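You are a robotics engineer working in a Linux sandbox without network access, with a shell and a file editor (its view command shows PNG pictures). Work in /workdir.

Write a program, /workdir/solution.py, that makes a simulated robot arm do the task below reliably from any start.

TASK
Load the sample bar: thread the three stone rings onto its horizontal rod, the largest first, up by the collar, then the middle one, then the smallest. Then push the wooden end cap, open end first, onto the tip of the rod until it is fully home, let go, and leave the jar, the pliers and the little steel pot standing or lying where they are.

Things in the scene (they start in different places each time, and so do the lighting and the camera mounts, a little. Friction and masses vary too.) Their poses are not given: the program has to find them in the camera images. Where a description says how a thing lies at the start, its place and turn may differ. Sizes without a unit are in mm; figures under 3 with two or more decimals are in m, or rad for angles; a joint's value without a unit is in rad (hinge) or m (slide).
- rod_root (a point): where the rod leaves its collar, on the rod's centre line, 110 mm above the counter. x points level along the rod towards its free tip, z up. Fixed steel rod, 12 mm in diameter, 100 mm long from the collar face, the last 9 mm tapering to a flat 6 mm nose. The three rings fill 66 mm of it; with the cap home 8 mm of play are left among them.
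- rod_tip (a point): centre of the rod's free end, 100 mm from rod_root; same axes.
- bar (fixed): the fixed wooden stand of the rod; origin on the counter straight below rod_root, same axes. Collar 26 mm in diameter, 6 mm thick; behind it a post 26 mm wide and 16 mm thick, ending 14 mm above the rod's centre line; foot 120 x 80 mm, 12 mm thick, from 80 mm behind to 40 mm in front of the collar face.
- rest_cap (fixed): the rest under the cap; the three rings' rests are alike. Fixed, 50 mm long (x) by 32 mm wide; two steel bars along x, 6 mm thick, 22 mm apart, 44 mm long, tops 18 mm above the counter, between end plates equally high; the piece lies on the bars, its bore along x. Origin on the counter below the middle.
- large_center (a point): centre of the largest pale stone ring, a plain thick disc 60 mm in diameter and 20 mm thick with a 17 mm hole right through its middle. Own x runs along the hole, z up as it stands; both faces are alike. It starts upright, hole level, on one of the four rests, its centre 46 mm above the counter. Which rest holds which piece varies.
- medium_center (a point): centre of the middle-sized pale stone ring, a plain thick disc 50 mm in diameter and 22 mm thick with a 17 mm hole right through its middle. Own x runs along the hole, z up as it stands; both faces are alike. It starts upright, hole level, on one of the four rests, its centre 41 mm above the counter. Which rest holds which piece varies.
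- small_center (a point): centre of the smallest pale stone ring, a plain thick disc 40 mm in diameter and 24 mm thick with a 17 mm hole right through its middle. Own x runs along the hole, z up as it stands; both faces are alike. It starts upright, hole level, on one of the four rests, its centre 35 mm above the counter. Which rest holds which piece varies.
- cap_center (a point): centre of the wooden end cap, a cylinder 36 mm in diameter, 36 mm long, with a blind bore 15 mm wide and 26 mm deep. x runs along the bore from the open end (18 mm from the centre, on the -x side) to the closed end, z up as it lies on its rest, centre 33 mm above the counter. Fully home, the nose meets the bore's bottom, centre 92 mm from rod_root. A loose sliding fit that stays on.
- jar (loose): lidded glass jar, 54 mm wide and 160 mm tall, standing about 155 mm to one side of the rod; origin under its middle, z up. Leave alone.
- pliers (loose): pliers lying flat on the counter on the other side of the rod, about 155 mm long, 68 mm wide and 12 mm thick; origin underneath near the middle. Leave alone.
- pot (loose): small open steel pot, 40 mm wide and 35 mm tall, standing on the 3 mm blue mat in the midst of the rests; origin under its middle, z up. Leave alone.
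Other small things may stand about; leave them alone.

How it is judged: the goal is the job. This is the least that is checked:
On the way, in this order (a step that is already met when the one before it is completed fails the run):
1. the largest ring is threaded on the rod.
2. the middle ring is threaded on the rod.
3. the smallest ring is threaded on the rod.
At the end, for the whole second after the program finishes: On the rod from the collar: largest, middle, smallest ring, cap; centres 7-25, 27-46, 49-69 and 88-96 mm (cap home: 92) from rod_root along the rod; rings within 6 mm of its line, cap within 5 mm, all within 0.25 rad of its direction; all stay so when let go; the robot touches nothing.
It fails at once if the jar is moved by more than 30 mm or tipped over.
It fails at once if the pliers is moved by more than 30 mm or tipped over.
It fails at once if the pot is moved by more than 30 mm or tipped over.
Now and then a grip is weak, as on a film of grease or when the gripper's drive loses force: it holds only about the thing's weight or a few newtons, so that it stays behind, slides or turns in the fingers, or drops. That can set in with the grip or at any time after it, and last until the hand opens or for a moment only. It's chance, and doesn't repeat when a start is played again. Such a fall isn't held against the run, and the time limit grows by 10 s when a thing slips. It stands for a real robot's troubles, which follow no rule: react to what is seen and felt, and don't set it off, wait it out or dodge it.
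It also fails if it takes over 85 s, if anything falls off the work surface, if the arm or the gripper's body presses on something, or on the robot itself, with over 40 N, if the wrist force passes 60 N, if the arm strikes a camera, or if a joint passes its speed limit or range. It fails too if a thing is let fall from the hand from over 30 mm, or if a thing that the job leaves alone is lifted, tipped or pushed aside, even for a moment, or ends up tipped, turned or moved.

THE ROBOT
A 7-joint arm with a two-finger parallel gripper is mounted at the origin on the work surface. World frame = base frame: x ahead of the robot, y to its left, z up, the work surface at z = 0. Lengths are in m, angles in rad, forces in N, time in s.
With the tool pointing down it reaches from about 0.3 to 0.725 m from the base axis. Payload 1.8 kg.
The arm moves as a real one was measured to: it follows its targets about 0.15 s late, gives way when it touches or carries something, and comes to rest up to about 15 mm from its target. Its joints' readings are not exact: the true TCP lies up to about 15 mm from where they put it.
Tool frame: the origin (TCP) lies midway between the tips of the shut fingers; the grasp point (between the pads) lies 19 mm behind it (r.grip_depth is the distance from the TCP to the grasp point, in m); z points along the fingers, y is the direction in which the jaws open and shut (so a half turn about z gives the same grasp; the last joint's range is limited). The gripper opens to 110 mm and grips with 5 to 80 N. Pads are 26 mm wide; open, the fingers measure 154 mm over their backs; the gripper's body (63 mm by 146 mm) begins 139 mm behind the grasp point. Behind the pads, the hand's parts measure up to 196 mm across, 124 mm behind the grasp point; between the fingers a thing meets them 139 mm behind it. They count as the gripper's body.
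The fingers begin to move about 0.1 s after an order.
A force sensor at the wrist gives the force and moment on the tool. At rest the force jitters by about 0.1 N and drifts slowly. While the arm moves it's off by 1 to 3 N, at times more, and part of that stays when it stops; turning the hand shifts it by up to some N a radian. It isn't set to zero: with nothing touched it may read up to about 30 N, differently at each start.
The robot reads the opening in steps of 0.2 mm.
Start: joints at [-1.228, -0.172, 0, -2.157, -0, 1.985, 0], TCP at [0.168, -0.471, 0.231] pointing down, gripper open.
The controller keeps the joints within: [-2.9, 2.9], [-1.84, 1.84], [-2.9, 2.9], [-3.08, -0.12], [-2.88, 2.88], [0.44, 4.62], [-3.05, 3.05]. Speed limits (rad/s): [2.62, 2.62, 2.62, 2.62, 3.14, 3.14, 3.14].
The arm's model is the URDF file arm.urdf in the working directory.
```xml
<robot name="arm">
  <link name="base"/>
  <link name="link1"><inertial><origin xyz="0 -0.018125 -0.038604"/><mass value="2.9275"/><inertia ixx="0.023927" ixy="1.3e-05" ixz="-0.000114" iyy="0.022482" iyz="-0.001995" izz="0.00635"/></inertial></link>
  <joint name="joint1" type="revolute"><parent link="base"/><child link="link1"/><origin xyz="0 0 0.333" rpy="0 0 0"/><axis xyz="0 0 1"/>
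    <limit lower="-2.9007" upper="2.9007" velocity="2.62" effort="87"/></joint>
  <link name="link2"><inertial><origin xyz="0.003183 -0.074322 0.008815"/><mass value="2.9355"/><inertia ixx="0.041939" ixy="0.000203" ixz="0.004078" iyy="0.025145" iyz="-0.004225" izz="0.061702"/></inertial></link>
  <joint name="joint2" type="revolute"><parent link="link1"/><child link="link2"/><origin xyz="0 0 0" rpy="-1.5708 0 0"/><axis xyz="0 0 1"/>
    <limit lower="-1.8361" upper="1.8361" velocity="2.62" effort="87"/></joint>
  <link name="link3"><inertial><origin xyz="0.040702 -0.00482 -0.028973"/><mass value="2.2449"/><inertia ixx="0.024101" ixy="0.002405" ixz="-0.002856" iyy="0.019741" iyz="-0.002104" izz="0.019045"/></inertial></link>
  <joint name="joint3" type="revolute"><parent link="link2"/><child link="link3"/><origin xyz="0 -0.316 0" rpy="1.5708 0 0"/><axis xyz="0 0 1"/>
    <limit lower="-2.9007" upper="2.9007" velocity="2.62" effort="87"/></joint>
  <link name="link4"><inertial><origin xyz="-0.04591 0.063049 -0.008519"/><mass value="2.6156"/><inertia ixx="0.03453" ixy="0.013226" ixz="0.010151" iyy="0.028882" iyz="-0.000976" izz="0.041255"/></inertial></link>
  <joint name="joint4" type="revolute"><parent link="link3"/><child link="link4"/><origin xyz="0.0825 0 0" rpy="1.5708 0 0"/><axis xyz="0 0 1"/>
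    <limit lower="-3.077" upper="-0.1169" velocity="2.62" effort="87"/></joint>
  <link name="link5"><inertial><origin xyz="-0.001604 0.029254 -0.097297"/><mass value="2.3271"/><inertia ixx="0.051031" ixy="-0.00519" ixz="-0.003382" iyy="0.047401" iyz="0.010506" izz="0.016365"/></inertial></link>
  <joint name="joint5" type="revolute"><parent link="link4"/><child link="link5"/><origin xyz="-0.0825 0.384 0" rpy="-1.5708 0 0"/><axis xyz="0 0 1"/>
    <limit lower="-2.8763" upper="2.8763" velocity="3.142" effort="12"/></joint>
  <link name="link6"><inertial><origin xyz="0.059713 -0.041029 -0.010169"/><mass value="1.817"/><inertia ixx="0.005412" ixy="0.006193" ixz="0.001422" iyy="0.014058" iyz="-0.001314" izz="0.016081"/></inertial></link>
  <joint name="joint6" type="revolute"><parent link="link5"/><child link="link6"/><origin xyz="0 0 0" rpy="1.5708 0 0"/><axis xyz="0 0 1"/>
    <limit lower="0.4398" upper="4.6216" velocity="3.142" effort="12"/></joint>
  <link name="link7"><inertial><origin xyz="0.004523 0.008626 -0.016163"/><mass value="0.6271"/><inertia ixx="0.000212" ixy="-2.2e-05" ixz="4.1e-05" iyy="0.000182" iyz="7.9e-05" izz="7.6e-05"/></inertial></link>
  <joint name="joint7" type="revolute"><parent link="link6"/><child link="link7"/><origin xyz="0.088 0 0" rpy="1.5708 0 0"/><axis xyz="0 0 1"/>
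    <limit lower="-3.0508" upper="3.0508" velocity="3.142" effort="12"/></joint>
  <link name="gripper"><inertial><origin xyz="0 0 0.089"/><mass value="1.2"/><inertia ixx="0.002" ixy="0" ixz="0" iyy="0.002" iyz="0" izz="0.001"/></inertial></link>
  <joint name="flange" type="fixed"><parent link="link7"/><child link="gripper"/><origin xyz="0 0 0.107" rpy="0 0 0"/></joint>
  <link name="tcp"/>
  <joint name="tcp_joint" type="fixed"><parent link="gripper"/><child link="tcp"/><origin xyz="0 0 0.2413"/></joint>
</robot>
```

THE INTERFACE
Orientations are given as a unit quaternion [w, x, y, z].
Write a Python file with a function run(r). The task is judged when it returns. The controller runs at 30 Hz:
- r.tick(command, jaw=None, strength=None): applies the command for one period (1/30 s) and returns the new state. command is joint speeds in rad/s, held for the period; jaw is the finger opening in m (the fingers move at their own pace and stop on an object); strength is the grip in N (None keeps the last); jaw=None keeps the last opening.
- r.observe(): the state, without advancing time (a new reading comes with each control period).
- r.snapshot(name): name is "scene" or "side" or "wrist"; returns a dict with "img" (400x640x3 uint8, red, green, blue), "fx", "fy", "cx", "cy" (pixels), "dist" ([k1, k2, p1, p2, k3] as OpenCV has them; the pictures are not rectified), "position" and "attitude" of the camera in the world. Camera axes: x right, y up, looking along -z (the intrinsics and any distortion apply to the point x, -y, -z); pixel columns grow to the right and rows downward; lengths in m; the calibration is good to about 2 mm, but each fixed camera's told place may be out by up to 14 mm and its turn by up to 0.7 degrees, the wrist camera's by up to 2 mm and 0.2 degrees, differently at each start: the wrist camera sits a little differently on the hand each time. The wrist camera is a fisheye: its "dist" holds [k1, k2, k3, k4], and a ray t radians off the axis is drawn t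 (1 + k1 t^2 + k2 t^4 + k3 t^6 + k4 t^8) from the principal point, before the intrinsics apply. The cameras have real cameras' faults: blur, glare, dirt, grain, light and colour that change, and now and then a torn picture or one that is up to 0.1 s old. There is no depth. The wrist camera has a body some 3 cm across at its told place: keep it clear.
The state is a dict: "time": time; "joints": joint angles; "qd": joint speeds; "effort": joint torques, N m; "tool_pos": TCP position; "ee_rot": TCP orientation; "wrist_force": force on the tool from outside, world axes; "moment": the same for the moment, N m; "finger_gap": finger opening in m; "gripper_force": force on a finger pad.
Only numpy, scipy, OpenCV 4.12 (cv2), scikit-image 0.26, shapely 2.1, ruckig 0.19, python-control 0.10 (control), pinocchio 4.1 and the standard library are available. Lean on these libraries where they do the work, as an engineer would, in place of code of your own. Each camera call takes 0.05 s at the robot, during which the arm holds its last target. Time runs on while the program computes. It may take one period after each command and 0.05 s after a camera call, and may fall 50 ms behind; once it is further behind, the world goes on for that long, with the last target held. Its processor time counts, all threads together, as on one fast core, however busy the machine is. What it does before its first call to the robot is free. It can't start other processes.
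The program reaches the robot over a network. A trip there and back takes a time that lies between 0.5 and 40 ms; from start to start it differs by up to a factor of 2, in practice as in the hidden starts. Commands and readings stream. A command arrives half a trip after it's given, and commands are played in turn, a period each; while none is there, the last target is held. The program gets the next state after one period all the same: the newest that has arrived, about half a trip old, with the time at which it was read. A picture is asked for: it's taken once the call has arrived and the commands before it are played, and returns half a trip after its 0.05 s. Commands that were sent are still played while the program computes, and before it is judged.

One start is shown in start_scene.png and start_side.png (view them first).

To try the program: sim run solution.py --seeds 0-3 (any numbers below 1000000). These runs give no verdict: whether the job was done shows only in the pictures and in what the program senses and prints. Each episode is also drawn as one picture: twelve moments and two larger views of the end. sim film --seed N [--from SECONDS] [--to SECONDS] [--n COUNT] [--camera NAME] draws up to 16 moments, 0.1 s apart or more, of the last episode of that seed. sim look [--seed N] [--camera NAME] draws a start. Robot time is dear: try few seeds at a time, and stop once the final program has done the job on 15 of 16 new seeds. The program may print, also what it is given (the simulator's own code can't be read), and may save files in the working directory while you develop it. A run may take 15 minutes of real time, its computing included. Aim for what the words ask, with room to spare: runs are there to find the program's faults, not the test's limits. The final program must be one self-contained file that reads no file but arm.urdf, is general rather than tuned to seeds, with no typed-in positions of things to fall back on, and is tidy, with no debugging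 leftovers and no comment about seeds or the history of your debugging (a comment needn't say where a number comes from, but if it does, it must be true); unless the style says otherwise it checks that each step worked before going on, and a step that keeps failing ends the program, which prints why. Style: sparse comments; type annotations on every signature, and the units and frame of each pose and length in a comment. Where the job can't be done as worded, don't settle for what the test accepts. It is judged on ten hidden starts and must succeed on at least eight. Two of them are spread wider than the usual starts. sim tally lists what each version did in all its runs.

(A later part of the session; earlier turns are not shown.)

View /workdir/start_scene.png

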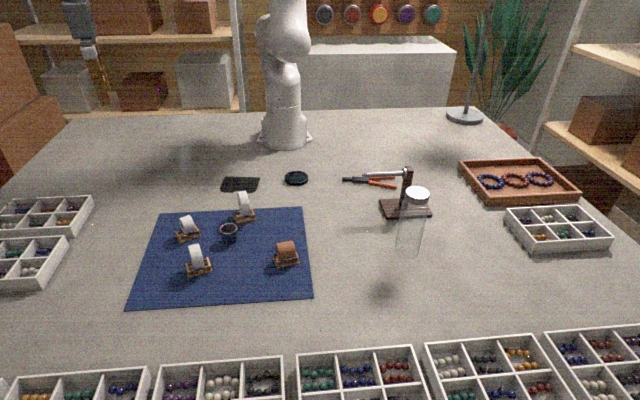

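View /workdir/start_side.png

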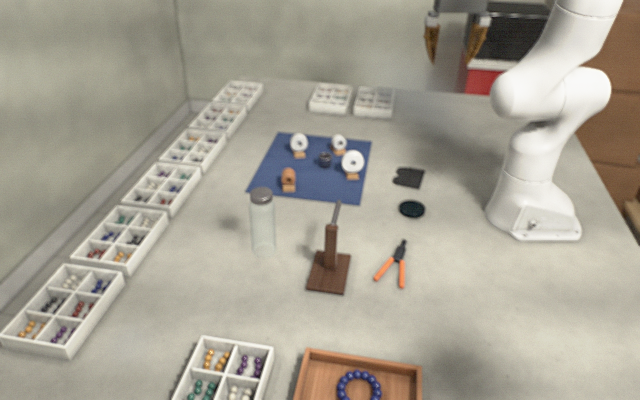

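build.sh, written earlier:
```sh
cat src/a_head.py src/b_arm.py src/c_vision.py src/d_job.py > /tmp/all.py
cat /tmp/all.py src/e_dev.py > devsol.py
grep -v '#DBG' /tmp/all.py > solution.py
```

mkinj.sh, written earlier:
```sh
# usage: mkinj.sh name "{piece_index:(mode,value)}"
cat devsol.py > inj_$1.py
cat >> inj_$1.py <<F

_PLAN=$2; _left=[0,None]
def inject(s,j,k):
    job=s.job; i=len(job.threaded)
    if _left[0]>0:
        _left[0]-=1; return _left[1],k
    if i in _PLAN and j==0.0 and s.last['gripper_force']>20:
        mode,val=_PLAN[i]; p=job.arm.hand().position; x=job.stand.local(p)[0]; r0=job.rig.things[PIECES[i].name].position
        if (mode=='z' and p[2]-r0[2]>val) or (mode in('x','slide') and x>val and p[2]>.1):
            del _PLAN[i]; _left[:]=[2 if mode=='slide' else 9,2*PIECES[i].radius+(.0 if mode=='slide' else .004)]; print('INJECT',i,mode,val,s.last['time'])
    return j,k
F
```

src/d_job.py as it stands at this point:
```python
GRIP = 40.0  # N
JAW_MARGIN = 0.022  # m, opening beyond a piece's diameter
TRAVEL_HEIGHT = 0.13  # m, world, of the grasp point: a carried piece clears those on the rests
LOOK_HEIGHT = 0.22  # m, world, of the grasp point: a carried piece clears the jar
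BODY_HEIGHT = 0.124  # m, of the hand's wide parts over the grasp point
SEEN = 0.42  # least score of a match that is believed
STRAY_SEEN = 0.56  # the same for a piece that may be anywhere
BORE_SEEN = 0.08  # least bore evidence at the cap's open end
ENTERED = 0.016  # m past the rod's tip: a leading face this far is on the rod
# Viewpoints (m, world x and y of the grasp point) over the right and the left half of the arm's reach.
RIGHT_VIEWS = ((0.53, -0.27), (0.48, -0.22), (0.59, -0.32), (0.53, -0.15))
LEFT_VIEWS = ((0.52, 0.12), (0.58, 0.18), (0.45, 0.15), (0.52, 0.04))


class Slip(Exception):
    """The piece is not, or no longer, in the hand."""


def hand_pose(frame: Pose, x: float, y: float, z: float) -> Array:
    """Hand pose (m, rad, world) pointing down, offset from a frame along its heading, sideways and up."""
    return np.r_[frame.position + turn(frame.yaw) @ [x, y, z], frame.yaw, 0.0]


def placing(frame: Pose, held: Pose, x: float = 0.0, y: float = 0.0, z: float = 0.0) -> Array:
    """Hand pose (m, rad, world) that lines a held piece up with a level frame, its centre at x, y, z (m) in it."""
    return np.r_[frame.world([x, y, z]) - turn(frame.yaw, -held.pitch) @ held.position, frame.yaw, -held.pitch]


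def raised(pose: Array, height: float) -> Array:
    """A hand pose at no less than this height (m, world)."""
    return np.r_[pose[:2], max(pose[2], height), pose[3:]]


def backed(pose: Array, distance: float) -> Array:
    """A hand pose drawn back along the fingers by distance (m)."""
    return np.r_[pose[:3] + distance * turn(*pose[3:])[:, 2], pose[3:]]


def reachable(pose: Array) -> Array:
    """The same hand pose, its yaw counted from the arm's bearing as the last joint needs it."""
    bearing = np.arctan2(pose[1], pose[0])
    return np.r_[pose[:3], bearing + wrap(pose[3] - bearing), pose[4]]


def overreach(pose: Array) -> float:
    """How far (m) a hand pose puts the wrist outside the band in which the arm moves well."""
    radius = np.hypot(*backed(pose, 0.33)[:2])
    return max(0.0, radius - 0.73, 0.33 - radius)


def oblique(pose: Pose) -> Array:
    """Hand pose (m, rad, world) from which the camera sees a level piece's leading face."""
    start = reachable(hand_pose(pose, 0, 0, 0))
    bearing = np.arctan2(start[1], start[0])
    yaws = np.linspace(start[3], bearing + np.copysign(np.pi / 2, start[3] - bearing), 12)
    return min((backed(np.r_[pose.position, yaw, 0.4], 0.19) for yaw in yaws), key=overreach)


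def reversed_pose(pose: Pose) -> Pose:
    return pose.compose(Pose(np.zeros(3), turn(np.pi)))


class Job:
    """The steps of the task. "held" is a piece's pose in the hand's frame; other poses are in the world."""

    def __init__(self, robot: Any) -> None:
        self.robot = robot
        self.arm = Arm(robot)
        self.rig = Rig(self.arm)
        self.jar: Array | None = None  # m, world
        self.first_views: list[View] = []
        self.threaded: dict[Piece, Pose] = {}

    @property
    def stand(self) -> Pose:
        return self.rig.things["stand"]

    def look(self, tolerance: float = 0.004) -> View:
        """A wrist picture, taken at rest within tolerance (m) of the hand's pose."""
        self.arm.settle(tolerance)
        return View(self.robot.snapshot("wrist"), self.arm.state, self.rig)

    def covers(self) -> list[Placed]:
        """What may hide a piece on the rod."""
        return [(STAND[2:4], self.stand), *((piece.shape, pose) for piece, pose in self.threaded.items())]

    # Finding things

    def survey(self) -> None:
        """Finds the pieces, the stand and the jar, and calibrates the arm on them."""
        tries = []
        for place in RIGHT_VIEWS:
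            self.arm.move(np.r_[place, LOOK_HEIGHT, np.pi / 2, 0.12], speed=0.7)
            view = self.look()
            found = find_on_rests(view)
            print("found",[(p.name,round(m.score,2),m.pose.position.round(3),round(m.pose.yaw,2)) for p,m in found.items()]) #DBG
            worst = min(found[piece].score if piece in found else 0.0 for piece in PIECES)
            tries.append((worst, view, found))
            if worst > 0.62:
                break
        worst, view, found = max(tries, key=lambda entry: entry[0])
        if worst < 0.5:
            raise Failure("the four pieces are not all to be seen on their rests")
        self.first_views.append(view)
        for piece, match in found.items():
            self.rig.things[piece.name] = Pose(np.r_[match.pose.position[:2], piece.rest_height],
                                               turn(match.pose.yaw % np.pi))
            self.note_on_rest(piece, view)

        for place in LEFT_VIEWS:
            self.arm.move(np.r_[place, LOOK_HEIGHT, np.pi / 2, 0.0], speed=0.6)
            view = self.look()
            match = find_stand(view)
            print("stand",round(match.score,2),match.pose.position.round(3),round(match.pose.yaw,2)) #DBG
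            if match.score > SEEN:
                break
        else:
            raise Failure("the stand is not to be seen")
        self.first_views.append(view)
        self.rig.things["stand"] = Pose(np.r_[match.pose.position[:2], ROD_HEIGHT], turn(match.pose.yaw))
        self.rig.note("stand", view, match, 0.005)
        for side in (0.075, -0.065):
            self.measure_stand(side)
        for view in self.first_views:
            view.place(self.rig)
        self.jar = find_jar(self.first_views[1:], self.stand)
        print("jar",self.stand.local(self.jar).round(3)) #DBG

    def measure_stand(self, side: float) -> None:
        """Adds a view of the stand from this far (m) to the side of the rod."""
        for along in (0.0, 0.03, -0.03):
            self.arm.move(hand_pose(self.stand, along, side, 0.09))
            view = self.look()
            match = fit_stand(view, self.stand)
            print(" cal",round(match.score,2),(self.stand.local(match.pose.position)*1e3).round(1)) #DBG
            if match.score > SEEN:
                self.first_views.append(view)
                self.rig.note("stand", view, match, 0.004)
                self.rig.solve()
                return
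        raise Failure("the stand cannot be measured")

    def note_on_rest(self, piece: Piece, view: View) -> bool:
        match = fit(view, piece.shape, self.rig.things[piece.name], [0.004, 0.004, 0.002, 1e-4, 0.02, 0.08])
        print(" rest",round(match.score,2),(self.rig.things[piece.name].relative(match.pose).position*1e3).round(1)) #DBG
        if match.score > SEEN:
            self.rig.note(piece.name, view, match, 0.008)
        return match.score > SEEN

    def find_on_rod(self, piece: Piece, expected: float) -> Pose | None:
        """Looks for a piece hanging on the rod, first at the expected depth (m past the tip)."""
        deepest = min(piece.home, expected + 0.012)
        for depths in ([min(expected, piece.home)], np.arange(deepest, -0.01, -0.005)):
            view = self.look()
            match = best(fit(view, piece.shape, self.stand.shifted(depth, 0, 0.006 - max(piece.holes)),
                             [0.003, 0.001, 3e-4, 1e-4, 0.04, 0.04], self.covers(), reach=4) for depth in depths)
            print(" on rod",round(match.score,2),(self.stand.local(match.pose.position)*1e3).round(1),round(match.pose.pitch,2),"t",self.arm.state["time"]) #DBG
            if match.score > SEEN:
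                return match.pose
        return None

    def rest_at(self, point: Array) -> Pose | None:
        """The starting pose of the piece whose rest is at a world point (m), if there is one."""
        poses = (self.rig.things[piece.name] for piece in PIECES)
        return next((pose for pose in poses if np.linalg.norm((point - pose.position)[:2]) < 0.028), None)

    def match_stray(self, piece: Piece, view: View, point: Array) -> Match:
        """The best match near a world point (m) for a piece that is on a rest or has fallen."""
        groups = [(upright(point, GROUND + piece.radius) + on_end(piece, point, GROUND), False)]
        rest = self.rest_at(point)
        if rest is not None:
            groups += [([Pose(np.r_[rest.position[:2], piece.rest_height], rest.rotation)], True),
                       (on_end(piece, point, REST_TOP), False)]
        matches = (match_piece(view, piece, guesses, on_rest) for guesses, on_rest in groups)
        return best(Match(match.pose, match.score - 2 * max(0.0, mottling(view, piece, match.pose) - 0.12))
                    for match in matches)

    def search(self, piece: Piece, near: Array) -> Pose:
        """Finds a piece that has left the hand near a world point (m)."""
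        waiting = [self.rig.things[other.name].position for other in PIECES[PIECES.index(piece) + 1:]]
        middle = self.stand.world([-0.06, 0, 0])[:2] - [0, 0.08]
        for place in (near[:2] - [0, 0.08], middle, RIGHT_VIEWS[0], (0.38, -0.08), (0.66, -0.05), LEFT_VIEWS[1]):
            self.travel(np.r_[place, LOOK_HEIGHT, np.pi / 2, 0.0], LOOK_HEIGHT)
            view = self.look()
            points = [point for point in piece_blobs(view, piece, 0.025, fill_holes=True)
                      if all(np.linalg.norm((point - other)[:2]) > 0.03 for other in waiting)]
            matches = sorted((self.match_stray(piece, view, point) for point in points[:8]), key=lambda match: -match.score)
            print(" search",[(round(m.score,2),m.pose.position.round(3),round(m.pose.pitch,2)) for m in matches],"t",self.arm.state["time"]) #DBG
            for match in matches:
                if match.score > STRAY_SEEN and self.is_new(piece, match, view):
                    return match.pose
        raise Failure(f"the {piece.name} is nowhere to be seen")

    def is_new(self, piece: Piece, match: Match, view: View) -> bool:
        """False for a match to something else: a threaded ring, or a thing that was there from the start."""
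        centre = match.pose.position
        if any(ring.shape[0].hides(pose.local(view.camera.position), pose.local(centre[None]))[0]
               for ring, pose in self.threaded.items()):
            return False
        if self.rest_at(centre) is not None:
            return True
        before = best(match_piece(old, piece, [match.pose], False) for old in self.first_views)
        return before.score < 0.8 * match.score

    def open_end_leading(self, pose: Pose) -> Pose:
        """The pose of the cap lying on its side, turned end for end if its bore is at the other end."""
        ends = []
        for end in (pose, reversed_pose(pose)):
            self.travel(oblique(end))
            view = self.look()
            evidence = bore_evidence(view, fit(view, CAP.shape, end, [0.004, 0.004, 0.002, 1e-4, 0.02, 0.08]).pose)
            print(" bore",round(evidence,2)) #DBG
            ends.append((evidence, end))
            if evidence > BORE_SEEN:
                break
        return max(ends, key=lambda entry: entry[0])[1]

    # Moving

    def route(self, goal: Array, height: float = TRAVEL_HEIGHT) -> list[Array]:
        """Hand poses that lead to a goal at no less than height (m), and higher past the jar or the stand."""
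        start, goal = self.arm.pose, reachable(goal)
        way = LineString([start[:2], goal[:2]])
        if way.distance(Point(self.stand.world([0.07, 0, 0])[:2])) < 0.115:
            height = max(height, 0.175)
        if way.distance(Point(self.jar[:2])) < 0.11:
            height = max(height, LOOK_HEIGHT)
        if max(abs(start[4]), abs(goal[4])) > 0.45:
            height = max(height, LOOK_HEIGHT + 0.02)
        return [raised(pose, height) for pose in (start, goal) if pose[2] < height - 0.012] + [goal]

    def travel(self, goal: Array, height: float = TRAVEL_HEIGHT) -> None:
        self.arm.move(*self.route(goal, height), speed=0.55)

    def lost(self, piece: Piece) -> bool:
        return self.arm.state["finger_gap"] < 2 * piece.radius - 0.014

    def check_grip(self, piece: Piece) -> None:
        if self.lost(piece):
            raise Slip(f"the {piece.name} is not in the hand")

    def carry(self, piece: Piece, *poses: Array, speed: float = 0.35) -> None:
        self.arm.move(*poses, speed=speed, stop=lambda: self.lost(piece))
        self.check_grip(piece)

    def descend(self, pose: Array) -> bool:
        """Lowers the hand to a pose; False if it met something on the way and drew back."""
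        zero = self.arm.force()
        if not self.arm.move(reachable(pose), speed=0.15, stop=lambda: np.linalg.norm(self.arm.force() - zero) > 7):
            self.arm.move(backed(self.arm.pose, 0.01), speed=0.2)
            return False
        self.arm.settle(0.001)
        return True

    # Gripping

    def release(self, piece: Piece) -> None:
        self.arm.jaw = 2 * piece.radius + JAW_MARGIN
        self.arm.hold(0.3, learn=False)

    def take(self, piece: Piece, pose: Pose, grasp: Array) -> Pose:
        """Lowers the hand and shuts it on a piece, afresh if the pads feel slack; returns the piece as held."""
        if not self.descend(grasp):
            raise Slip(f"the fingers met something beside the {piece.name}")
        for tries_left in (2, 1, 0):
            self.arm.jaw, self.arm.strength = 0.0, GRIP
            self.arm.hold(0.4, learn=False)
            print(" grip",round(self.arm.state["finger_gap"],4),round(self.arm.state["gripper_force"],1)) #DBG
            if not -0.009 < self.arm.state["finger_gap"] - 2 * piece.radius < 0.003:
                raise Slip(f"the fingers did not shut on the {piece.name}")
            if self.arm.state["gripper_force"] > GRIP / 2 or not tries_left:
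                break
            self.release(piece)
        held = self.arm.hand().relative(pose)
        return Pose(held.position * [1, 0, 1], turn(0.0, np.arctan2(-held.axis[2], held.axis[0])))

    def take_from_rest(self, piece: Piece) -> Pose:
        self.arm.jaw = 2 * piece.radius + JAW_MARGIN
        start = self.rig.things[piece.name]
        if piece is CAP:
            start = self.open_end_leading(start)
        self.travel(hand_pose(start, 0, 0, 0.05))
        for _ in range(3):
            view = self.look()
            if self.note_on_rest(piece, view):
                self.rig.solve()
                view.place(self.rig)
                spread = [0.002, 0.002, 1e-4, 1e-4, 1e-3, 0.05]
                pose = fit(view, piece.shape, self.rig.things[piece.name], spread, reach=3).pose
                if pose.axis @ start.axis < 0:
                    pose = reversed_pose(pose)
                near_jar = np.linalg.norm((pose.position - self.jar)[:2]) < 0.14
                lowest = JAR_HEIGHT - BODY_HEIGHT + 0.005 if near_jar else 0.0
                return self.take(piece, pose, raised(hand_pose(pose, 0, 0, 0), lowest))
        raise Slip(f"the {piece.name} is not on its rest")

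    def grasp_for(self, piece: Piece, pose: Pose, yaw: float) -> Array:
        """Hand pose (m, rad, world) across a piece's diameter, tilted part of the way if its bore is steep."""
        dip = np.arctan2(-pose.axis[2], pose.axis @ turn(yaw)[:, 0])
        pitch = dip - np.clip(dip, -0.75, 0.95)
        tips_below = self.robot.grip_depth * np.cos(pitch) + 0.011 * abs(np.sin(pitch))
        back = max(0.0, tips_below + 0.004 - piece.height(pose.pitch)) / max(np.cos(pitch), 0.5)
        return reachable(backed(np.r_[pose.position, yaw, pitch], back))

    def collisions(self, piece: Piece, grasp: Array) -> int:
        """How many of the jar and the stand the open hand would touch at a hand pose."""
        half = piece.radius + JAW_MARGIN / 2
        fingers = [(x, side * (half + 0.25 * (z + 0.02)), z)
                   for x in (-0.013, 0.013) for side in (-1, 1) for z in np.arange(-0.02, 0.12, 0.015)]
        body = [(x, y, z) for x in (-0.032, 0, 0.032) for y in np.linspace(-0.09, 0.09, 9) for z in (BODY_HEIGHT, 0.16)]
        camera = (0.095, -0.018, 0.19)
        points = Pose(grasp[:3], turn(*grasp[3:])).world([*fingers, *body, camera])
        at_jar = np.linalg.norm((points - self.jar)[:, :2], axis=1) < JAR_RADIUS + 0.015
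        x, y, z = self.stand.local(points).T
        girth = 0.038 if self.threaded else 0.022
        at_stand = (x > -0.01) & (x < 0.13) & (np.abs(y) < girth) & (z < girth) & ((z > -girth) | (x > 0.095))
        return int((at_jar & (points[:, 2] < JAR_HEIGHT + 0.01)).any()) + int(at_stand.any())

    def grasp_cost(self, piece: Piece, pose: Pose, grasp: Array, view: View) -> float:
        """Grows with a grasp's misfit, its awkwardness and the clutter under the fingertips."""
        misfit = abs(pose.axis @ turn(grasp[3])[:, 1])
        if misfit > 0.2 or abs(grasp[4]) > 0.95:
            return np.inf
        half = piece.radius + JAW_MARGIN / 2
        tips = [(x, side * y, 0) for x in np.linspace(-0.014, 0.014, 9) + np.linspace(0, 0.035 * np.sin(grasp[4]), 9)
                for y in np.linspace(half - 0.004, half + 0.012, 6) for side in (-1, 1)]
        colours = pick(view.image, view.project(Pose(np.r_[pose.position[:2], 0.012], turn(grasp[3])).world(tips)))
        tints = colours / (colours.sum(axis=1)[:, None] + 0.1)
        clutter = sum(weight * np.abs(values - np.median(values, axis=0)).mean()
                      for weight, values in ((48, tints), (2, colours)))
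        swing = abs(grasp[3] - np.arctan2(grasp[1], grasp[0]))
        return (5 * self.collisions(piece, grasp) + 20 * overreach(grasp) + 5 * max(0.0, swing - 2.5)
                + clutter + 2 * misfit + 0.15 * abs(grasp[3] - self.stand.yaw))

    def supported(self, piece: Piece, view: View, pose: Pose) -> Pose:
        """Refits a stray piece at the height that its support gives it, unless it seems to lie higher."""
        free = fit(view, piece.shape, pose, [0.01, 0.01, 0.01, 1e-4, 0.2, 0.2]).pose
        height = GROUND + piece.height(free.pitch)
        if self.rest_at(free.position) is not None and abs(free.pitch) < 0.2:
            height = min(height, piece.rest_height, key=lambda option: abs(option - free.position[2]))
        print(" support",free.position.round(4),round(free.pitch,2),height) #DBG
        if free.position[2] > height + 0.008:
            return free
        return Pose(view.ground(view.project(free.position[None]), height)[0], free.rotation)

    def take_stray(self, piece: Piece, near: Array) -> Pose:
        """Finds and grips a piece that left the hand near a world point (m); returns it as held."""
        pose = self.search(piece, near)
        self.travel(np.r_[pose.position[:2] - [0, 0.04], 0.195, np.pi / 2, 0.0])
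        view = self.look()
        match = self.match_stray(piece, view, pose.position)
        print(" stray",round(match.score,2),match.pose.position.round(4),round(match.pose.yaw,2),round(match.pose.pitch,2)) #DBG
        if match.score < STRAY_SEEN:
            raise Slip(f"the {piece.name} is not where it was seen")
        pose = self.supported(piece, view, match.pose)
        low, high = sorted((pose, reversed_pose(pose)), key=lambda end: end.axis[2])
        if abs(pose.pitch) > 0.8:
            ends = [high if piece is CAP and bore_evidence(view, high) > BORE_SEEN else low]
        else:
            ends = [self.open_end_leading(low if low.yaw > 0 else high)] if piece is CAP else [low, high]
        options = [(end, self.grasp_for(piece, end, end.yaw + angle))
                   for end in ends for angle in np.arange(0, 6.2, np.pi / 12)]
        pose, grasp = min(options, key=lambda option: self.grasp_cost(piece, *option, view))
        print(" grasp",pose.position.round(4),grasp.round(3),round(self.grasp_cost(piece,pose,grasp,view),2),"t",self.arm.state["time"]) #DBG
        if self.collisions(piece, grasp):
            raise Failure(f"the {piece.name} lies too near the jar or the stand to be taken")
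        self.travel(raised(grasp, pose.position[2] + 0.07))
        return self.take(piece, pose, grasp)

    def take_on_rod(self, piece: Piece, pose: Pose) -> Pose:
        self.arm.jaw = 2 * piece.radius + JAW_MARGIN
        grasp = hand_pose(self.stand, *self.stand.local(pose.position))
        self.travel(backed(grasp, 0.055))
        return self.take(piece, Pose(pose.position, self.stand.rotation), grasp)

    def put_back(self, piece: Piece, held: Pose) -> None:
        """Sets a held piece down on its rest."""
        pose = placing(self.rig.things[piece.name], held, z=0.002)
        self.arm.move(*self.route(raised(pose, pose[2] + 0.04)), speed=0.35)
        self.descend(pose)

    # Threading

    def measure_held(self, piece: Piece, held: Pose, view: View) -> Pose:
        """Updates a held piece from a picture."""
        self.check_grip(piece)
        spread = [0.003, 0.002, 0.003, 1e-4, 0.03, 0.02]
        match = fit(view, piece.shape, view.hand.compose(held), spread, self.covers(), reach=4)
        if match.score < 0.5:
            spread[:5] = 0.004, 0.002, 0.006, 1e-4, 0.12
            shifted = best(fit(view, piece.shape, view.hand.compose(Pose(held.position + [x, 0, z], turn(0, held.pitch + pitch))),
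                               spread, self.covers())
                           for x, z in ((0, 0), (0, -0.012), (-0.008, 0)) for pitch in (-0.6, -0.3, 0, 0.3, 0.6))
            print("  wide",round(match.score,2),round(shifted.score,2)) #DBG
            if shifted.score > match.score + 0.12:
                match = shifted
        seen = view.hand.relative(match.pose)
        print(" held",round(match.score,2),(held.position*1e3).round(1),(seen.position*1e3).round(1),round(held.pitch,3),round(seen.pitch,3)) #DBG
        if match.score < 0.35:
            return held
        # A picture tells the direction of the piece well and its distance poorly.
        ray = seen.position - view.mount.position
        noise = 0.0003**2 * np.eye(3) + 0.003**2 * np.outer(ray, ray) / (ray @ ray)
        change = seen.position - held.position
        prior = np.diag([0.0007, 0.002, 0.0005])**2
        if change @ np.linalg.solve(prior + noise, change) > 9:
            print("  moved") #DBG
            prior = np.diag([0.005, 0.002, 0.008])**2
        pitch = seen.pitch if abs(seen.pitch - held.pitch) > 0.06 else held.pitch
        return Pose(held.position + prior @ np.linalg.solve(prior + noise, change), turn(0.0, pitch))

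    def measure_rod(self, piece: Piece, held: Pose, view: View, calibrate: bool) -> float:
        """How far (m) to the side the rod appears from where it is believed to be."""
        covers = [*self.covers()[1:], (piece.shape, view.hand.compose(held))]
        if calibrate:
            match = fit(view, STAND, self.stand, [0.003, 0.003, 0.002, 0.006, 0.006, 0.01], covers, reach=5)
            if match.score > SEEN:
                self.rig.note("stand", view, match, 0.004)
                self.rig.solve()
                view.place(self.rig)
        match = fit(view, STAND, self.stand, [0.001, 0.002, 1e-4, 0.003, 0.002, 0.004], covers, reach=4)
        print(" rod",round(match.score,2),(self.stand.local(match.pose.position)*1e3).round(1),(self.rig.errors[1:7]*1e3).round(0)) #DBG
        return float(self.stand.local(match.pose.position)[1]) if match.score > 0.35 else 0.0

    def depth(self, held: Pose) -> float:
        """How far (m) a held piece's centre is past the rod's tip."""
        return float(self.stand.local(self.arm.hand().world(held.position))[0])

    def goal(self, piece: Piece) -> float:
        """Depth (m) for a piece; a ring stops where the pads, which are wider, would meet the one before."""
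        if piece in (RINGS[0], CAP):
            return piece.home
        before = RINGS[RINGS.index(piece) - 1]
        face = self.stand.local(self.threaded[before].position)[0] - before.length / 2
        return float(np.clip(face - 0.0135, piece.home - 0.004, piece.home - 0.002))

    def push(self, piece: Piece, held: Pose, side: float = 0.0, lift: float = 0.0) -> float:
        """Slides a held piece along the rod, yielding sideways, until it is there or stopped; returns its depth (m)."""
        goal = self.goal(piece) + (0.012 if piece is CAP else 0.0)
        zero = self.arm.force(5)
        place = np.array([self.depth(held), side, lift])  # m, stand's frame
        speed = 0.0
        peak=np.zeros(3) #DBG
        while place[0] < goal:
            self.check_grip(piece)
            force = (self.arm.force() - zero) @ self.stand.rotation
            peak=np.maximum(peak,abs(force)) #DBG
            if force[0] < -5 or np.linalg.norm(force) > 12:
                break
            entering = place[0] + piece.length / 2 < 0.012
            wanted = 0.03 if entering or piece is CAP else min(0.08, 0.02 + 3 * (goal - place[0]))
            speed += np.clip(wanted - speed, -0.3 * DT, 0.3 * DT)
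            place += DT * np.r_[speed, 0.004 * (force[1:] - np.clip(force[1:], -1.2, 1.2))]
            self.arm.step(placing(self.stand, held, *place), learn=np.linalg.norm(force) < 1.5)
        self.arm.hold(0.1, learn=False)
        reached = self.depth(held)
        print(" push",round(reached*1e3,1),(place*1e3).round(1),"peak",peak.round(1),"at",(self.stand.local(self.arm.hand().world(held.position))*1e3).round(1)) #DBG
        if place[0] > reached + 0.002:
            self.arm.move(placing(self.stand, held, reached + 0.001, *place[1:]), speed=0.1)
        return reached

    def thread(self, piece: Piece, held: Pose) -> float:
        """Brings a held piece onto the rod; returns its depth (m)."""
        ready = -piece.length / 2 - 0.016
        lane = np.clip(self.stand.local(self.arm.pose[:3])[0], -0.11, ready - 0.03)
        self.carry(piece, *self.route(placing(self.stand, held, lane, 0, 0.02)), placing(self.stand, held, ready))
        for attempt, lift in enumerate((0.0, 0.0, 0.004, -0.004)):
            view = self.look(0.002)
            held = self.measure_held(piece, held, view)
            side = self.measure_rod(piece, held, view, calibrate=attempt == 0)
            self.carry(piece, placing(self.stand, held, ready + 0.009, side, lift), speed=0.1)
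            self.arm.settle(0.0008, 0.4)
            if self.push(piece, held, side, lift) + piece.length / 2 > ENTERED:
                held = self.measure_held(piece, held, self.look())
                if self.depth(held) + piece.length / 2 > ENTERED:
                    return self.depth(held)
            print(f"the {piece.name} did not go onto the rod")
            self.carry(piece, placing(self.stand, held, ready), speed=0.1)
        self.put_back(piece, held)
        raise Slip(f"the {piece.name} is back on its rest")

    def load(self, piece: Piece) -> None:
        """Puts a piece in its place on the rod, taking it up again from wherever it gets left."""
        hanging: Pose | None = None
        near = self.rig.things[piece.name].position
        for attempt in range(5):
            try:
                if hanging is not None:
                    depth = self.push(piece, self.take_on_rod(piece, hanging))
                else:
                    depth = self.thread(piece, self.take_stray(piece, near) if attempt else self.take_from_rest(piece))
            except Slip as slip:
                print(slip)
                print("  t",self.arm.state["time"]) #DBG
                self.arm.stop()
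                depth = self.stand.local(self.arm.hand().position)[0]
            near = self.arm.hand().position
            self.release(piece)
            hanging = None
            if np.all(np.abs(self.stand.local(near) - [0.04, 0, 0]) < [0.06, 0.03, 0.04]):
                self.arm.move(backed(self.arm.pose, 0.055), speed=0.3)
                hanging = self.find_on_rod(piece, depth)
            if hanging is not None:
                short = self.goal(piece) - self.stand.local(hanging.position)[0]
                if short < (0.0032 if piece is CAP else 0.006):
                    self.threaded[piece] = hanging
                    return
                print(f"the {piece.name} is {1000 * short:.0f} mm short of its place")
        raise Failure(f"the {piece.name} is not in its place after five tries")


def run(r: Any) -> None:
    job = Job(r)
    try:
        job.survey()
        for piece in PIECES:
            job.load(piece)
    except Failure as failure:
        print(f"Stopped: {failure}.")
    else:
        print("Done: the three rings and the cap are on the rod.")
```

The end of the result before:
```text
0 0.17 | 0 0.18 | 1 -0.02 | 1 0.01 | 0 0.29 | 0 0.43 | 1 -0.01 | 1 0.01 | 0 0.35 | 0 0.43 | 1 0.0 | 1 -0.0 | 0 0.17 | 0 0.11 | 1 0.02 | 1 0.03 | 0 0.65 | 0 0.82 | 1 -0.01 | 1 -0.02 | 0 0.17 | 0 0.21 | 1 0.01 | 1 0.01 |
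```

```bash
cd /workdir; sed -i 's/^BORE_SEEN = 0.08/BORE_SEEN = 0.06/' src/d_job.py; sh build.sh
sed -i "s/_left\[:\]=\[2 if mode=='slide' else 9,2\*PIECES\[i\].radius+(.0 if mode=='slide' else .004)\]/_left[:]=[1 if mode=='slide' else 9,2*PIECES[i].radius+(.002 if mode=='slide' else .008)]/; s/if (mode=='z'/if (mode=='stay' and job.arm.stride[2]>1e-5 and job.arm.stride[2]<.003) or (mode=='z'/" mkinj.sh
sh mkinj.sh a "{0:('stay',0),1:('slide',-0.06),3:('x',-0.2)}"; sh mkinj.sh b "{0:('slide',-0.1),2:('x',-0.024),3:('slide',-0.06)}"; sh mkinj.sh c "{1:('z',0.04),3:('stay',0)}"; sh mkinj.sh d "{2:('slide',-0.1),1:('x',-0.25),3:('x',-0.003)}"
(sim run inj_a.py --seeds 30; sim run inj_b.py --seeds 31; sim run inj_c.py --seeds 32; sim run inj_d.py --seeds 33) > out.txt; grep -v '^     \(rest\|cal\|rod\)\|found' out.txt | cut -c1-260
```

```text
seed 30: ran (70.19 s, 2.04 s of it while the program computed)
  peaks (forces smoothed over 0.04 s; joint_speed as a share of its limit): {'wrist_N': 8.29, 'joint_speed': 0.63}
  printed:
    log 183522201
    stand 0.57 [0.526 0.13  0.11 ] 1.63
    jar [ 0.011 -0.149  0.05 ]
     grip 0.0572 40.0
    INJECT 0 stay 0 11.8333
    the largest ring is not in the hand
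      t 12.3667
     search [(0.95, array([ 0.655, -0.115,  0.046]), 0.0), (0.63, array([ 0.702, -0.316,  0.031]), 0.01), (0.3, array([0.67 , 0.177, 0.033]), 0.05), (0.3, array([0.43 , 0.03 , 0.029]), -0.22), (0.27, array([0.659, 0.034, 0.031]), -0.0), (0.23, array([ 0.365, -
     stray 0.87 [ 0.6552 -0.1148  0.0447] 0.91 -0.01
     support [ 0.6534 -0.1174  0.0408] 0.1 0.046
     grasp [ 0.6537 -0.1169  0.046 ] [ 0.654 -0.117  0.046  0.922  0.   ] 1.06 t 15.575
     grip 0.0563 39.9
      wide 0.5 0.79
     held 0.79 [-0.  -0.   0.8] [ 2.3  1.  -1.6] 0.097 -0.007
      moved
     push 88.2 [90.2 -0.   0. ] peak [1.4 0.5 0.7] at [88.2 -0.1 -0.1]
     held 0.75 [ 2.4  1.  -1.4] [ 2.4  1.  -1.2] -0.007 -0.009
     on rod 0.74 [88.4 -0.4 -2.6] 0.0 t 25.8833
     grip 0.0473 42.9
    INJECT 1 slide -0.06 32.2167
     held 0.68 [-0.  0. -0.] [-0.9  0.8 -1.9] 0.0 -0.007
     push 66.3 [65.1 -0.1  0. ] peak [0.8 0.6 0.5] at [66.3 -0.  -0. ]
     held 0.82 [-0.2  0.6 -0. ] [ 1.   0.4 -0.4] 0.0 0.006
     on rod 0.73 [67.   0.5 -2.5] -0.01 t 36.925
     grip 0.0352 40.0
     held 0.81 [-0.1  0.   0.1] [-0.3  1.1 -0.5] -0.0 -0.01
     push 44.0 [42.6 -0.1  0. ] peak [0.8 0.4 0.6] at [44.  -0.1  0.1]
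     held 0.85 [-0.1  1.1  0.1] [ 0.   1.1 -0. ] -0.0 -0.001
     on rod 0.77 [44.7  0.  -2.5] -0.0 t 48.2333
     bore 0.49
     grip 0.0314 40.0
    INJECT 3 x -0.2 53.0917
    the cap is not in the hand
      t 53.625
     search [(0.9, array([ 0.522, -0.095,  0.018]), 1.55), (0.8, array([ 0.539, -0.16 ,  0.018]), 1.3), (0.43, array([ 0.57 , -0.051,  0.018]), 0.13), (0.41, array([ 0.653, -0.107,  0.019]), 0.02), (0.34, array([0.372, 0.011, 0.019]), 0.35), (0.3, array([ 0.43
     stray 0.97 [ 0.5209 -0.0949  0.0182] -2.48 1.5
     support [ 0.5207 -0.0951  0.0157] 1.5 0.02070867762394206
     grasp [ 0.521  -0.0946  0.0207] [ 0.518 -0.091  0.027  2.177  0.621] 0.62 t 57.2
     grip 0.0318 40.0
     held 0.71 [ 0.7  0.  -8.3] [ -0.2   0.9 -10.3] 0.947 0.932
     push 8.3 [14.8  0.3  0. ] peak [5.1 0.7 0.9] at [ 8.3 -0.  -0.6]
     held 0.71 [ 0.6  0.7 -8.3] [ -0.3   0.6 -10.2] 0.947 0.931
     on rod 0.59 [ 6.9  0.4 -1.5] -0.09 t 68.7583
    Done: the three rings and the cap are on the rod.
seed 30 drawn, picture: /workdir/pics/film_28_30.png
1 run
seed 31: ran (67.93 s, 1.62 s of it while the program computed)
  peaks (forces smoothed over 0.04 s; joint_speed as a share of its limit): {'wrist_N': 9.09, 'joint_speed': 0.76}
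  printed:
    log 185054469
    stand 0.55 [0.592 0.126 0.114] 1.53
    jar [ 0.044 -0.158  0.05 ]
     grip 0.0572 39.9
    INJECT 0 slide -0.1 12.6667
     held 0.82 [0.1 0.  0.3] [-0.4 -0.1 -0.1] -0.001 0.002
     push 88.9 [90.3  0.3  0. ] peak [1.  0.5 0.7] at [88.9  0.4 -0.2]
     held 0.68 [-0.2 -0.1  0.3] [0.  0.1 0.1] -0.001 0.012
     on rod 0.72 [89.2  0.3 -2.5] 0.01 t 17.875
     grip 0.0471 45.7
     held 0.79 [ 0.1 -0.   0.3] [-0.8  0.2 -1.8] 0.0 0.008
     push 66.0 [66.6  0.2  0. ] peak [1.1 0.5 0.5] at [66.  -0.2  0.1]
     held 0.73 [-0.   0.   0.2] [-1.6  0.8 -4.2] 0.0 -0.029
     on rod 0.77 [66.4  0.1 -2.5] 0.02 t 28.1167
     grip 0.037 42.9
    INJECT 2 x -0.024 34.0583
      wide 0.3 0.33
     held 0.3 [0.  0.  0.2] [ 1.9 -0.2  2.2] 0.0 -0.025
    the smallest ring is not in the hand
      t 34.6667
     search [(0.98, array([0.57 , 0.054, 0.012]), 1.49), (0.79, array([ 0.541, -0.123,  0.02 ]), 0.14), (0.57, array([0.572, 0.225, 0.024]), -0.26), (0.43, array([0.602, 0.256, 0.022]), -0.13), (0.35, array([ 0.377, -0.059,  0.022]), 0.09), (0.33, array([ 0.54
     stray 0.98 [0.5705 0.054  0.0115] -2.06 1.52
     support [0.5705 0.0537 0.0086] 1.52 0.0145008135560909
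     grasp [0.5707 0.0542 0.0145] [ 0.568  0.047  0.027 -1.95   0.57 ] 1.76 t 38.0167
     grip 0.0363 40.0
     held 0.67 [ -0.2   0.  -14.9] [  0.4  -0.3 -17.6] 0.95 0.972
     push 43.1 [42.3  0.   0. ] peak [0.9 0.5 0.6] at [43.1 -0.2  0. ]
     held 0.62 [  1.   -0.5 -15.2] [  0.1   0.  -16.9] 0.95 0.986
     on rod 0.72 [44.1 -0.3 -2.5] -0.01 t 53.5417
     bore 0.49
     grip 0.0335 9.0
     grip 0.0314 40.0
    INJECT 3 slide -0.06 61.4667
     held 0.8 [-0.3 -0.   1. ] [-1.7  0.4 -1.7] 0.001 0.014
     push 7.9 [15.   0.2  0. ] peak [5.7 0.5 0.9] at [ 7.9 -0.  -0.1]
     held 0.6 [-0.6  0.2  0.9] [-1.1 -0.1 -0.7] 0.001 -0.003
     on rod 0.72 [ 6.2  0.1 -1.6] -0.07 t 66.575
    Done: the three rings and the cap are on the rod.
seed 31 drawn, picture: /workdir/pics/film_29_31.png
1 run
seed 32: ran (62.13 s, 2.96 s of it while the program computed)
  peaks (forces smoothed over 0.04 s; joint_speed as a share of its limit): {'wrist_N': 53.43, 'joint_speed': 0.9}
  printed:
    log 186809161
    stand 0.56 [0.47  0.184 0.098] 1.41
    jar [ 0.071 -0.158  0.05 ]
     grip 0.0572 45.3
     held 0.68 [-0.3  0.  -0.1] [-0.5  1.6 -0.3] 0.001 0.012
     push 88.6 [90.3  0.2  0. ] peak [1.6 0.5 0.7] at [88.6  0.4 -0.6]
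     held 0.74 [-0.4  1.5 -0.1] [-0.4  3.1 -0.6] 0.001 0.008
     on rod 0.86 [88.7  0.1 -2.5] 0.01 t 18.6583
     grip 0.0473 41.4
    INJECT 1 z 0.04 23.8667
    the middle ring is not in the hand
      t 24.4
     search [(0.61, array([ 0.553, -0.283,  0.027]), -0.07), (0.52, array([ 0.519, -0.11 ,  0.024]), -0.11), (0.41, array([ 0.38 , -0.094,  0.024]), 0.36), (0.34, array([0.65 , 0.028, 0.023]), -0.48), (0.32, array([ 0.557, -0.224,  0.026]), 0.0), (0.17, array(
     stray 0.52 [ 0.5541 -0.285   0.0245] 0.05 -0.06
    the middle ring is not where it was seen
      t 27.6417
     search [(0.53, array([ 0.554, -0.287,  0.024]), -0.06), (0.48, array([ 0.524, -0.117,  0.024]), -0.12), (0.48, array([ 0.579, -0.518,  0.027]), 0.05), (0.47, array([ 0.445, -0.55 ,  0.025]), 0.17), (0.4, array([ 0.381, -0.143,  0.024]), 0.41), (0.26, arra
     search [(0.41, array([0.709, 0.283, 0.029]), -0.22), (0.41, array([0.474, 0.314, 0.028]), -0.15), (0.27, array([0.365, 0.016, 0.027]), 0.02), (0.27, array([0.644, 0.045, 0.027]), 0.15), (0.25, array([0.463, 0.225, 0.026]), 0.07), (0.19, array([0.43 , 0.22
     search [(0.56, array([ 0.519, -0.11 ,  0.024]), -0.1), (0.52, array([ 0.553, -0.283,  0.027]), -0.07), (0.44, array([0.648, 0.028, 0.024]), -0.47), (0.42, array([ 0.38 , -0.1  ,  0.024]), 0.37), (0.4, array([ 0.381, -0.01 ,  0.025]), 0.37), (0.33, array([
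     search [(0.53, array([ 0.515, -0.103,  0.027]), 0.1), (0.43, array([0.642, 0.037, 0.027]), -0.07), (0.42, array([0.476, 0.037, 0.026]), -0.07), (0.33, array([ 0.373, -0.116,  0.027]), -0.08), (0.28, array([ 0.595, -0.192,  0.025]), 0.0), (0.23, array([ 0.
     search [(0.63, array([ 0.704, -0.171,  0.027]), -0.04), (0.42, array([0.607, 0.314, 0.027]), -0.0), (0.41, array([0.52 , 0.252, 0.028]), 0.31), (0.36, array([ 0.704, -0.117,  0.026]), -0.03), (0.32, array([0.445, 0.204, 0.027]), 0.03), (0.25, array([0.668
     stray 0.27 [ 0.706  -0.1784  0.0266] -0.0 0.05
    the middle ring is not where it was seen
      t 38.0583
     search [(0.46, array([ 0.555, -0.284,  0.029]), 0.36), (0.42, array([ 0.455, -0.338,  0.025]), 0.26), (0.32, array([ 0.706, -0.133,  0.026]), 0.06), (0.26, array([0.67 , 0.03 , 0.024]), -0.35), (0.25, array([ 0.576, -0.233,  0.026]), 0.06), (0.21, array([
     search [(0.45, array([0.493, 0.309, 0.027]), -0.13), (0.38, array([0.704, 0.281, 0.028]), 0.13), (0.3, array([0.461, 0.232, 0.027]), 0.03), (0.29, array([ 0.302, -0.01 ,  0.026]), -0.02), (0.26, array([0.644, 0.045, 0.027]), 0.16), (0.18, array([0.429, 0.
     search [(0.54, array([ 0.52 , -0.11 ,  0.024]), -0.09), (0.5, array([ 0.553, -0.283,  0.027]), -0.07), (0.44, array([ 0.278, -0.081,  0.025]), -0.14), (0.44, array([0.651, 0.028, 0.023]), -0.47), (0.41, array([ 0.38 , -0.127,  0.024]), 0.37), (0.36, array
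     search [(0.54, array([ 0.515, -0.104,  0.026]), 0.1), (0.43, array([0.641, 0.037, 0.027]), -0.07), (0.43, array([ 0.373, -0.109,  0.026]), 0.04), (0.32, array([0.419, 0.038, 0.026]), -0.09), (0.27, array([ 0.373, -0.151,  0.026]), -0.08), (0.21, array([0.
     search [(0.63, array([ 0.703, -0.174,  0.027]), -0.03), (0.51, array([ 0.704, -0.117,  0.026]), -0.03), (0.44, array([0.605, 0.306, 0.024]), 0.18), (0.4, array([0.52 , 0.255, 0.026]), 0.3), (0.24, array([ 0.592, -0.189,  0.025]), 0.01), (0.24, array([0.66
     stray 0.26 [ 0.7065 -0.1762  0.0263] 0.02 0.03
    the middle ring is not where it was seen
      t 48.75
     search [(0.42, array([ 0.465, -0.338,  0.025]), 0.26), (0.41, array([ 0.545, -0.338,  0.026]), 0.28), (0.32, array([ 0.559, -0.284,  0.028]), 0.18), (0.28, array([ 0.581, -0.236,  0.026]), 0.2), (0.21, array([0.654, 0.034, 0.027]), -0.08), (0.15, array([ 
     search [(0.49, array([0.461, 0.231, 0.027]), 0.06), (0.45, array([0.493, 0.309, 0.027]), -0.14), (0.42, array([ 0.514, -0.099,  0.026]), -0.13), (0.4, array([0.704, 0.281, 0.029]), -0.18), (0.3, array([0.365, 0.013, 0.027]), -0.03), (0.26, array([0.429, 0
     search [(0.58, array([ 0.553, -0.283,  0.026]), -0.08), (0.54, array([ 0.519, -0.11 ,  0.024]), -0.11), (0.45, array([ 0.28 , -0.081,  0.025]), -0.13), (0.43, array([0.656, 0.028, 0.023]), -0.47), (0.42, array([ 0.381, -0.108,  0.025]), 0.37), (0.38, arra
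     stray 0.57 [ 0.5541 -0.285   0.0251] 0.05 -0.06
     support [ 0.5539 -0.2854  0.0213] -0.06 0.027118239872469748
     grasp [ 0.5542 -0.2848  0.0271] [ 0.554 -0.285  0.027  0.053  0.   ] 1.12 t 56.0083
     grip 0.0454 40.0
    the middle ring is not in the hand
      t 60.1917
    Stopped: the middle ring is not in its place after five tries.
seed 32 drawn, picture: /workdir/pics/film_30_32.png
1 run
seed 33: ran (67.99 s, 1.88 s of it while the program computed)
  peaks (forces smoothed over 0.04 s; joint_speed as a share of its limit): {'wrist_N': 6.74, 'joint_speed': 0.75}
  printed:
    log 188301771
    stand 0.57 [0.493 0.16  0.11 ] 1.35
    jar [ 0.032 -0.155  0.05 ]
     grip 0.0572 39.9
     held 0.67 [0.1 0.  0.3] [-0.2  0.8  0.2] 0.0 0.009
     push 89.1 [90.1  0.2  0. ] peak [1.  0.6 0.5] at [89.1  0.3 -0.5]
     held 0.69 [-0.2  0.8  0.3] [-0.2  1.4  0.6] 0.0 0.011
     on rod 0.65 [89.5  0.1 -2.5] 0.01 t 19.0417
     grip 0.0454 38.1
    INJECT 1 x -0.25 24.6167
    the middle ring is not in the hand
      t 25.15
     search [(0.96, array([0.468, 0.08 , 0.01 ]), 1.54), (0.66, array([ 0.546, -0.01 ,  0.026]), -0.11), (0.56, array([ 0.471, -0.198,  0.026]), 0.12), (0.44, array([0.383, 0.001, 0.026]), 0.23), (0.39, array([0.507, 0.3  , 0.027]), -0.12), (0.33, array([ 0.25
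     stray 0.97 [0.4674 0.0801 0.0091] -2.32 1.53
     support [0.4673 0.0796 0.0053] 1.53 0.013594620905177884
     grasp [0.4677 0.0804 0.0136] [ 0.47   0.072  0.027 -1.286  0.59 ] 0.58 t 28.5083
     grip 0.0445 33.2
     held 0.84 [ -0.2  -0.  -16.1] [  3.3   0.7 -20.2] 0.95 0.961
      moved
     push 68.0 [66.2  0.1  0. ] peak [1.  0.3 0.5] at [68.   0.7  0.1]
     held 0.68 [  3.4   0.7 -19.9] [  3.    0.8 -21.5] 0.95 0.965
     on rod 0.74 [67.4  0.9 -2.5] -0.01 t 42.9333
     grip 0.0352 39.8
    INJECT 2 slide -0.1 49.3417
     held 0.65 [0.2 0.  0.3] [ 0.7 -0.   1. ] -0.0 0.017
     push 44.4 [43.  0.  0.] peak [1.3 0.8 0.8] at [44.4 -0.2 -0.1]
     held 0.81 [0.4 0.  0.3] [0.5 0.3 0.3] -0.0 -0.003
     on rod 0.75 [44.6 -0.2 -2.5] -0.0 t 54.3417
     bore 0.24
     grip 0.0327 16.5
     grip 0.0314 40.0
     held 0.73 [0.2 0.  0.4] [-0.8  0.2 -1.1] 0.0 0.025
    INJECT 3 x -0.003 63.95
     push 16.2 [20.5 -0.   0. ] peak [2.3 0.4 1.4] at [16.2 -0.3  0.5]
     held 0.5 [-0.1  0.1  0.5] [-0.9 -0.5  1.3] 0.0 0.009
     on rod 0.69 [ 6.6 -0.2 -1.5] -0.05 t 66.6417
    Done: the three rings and the cap are on the rod.
seed 33 drawn, picture: /workdir/pics/film_31_33.png
1 run
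```

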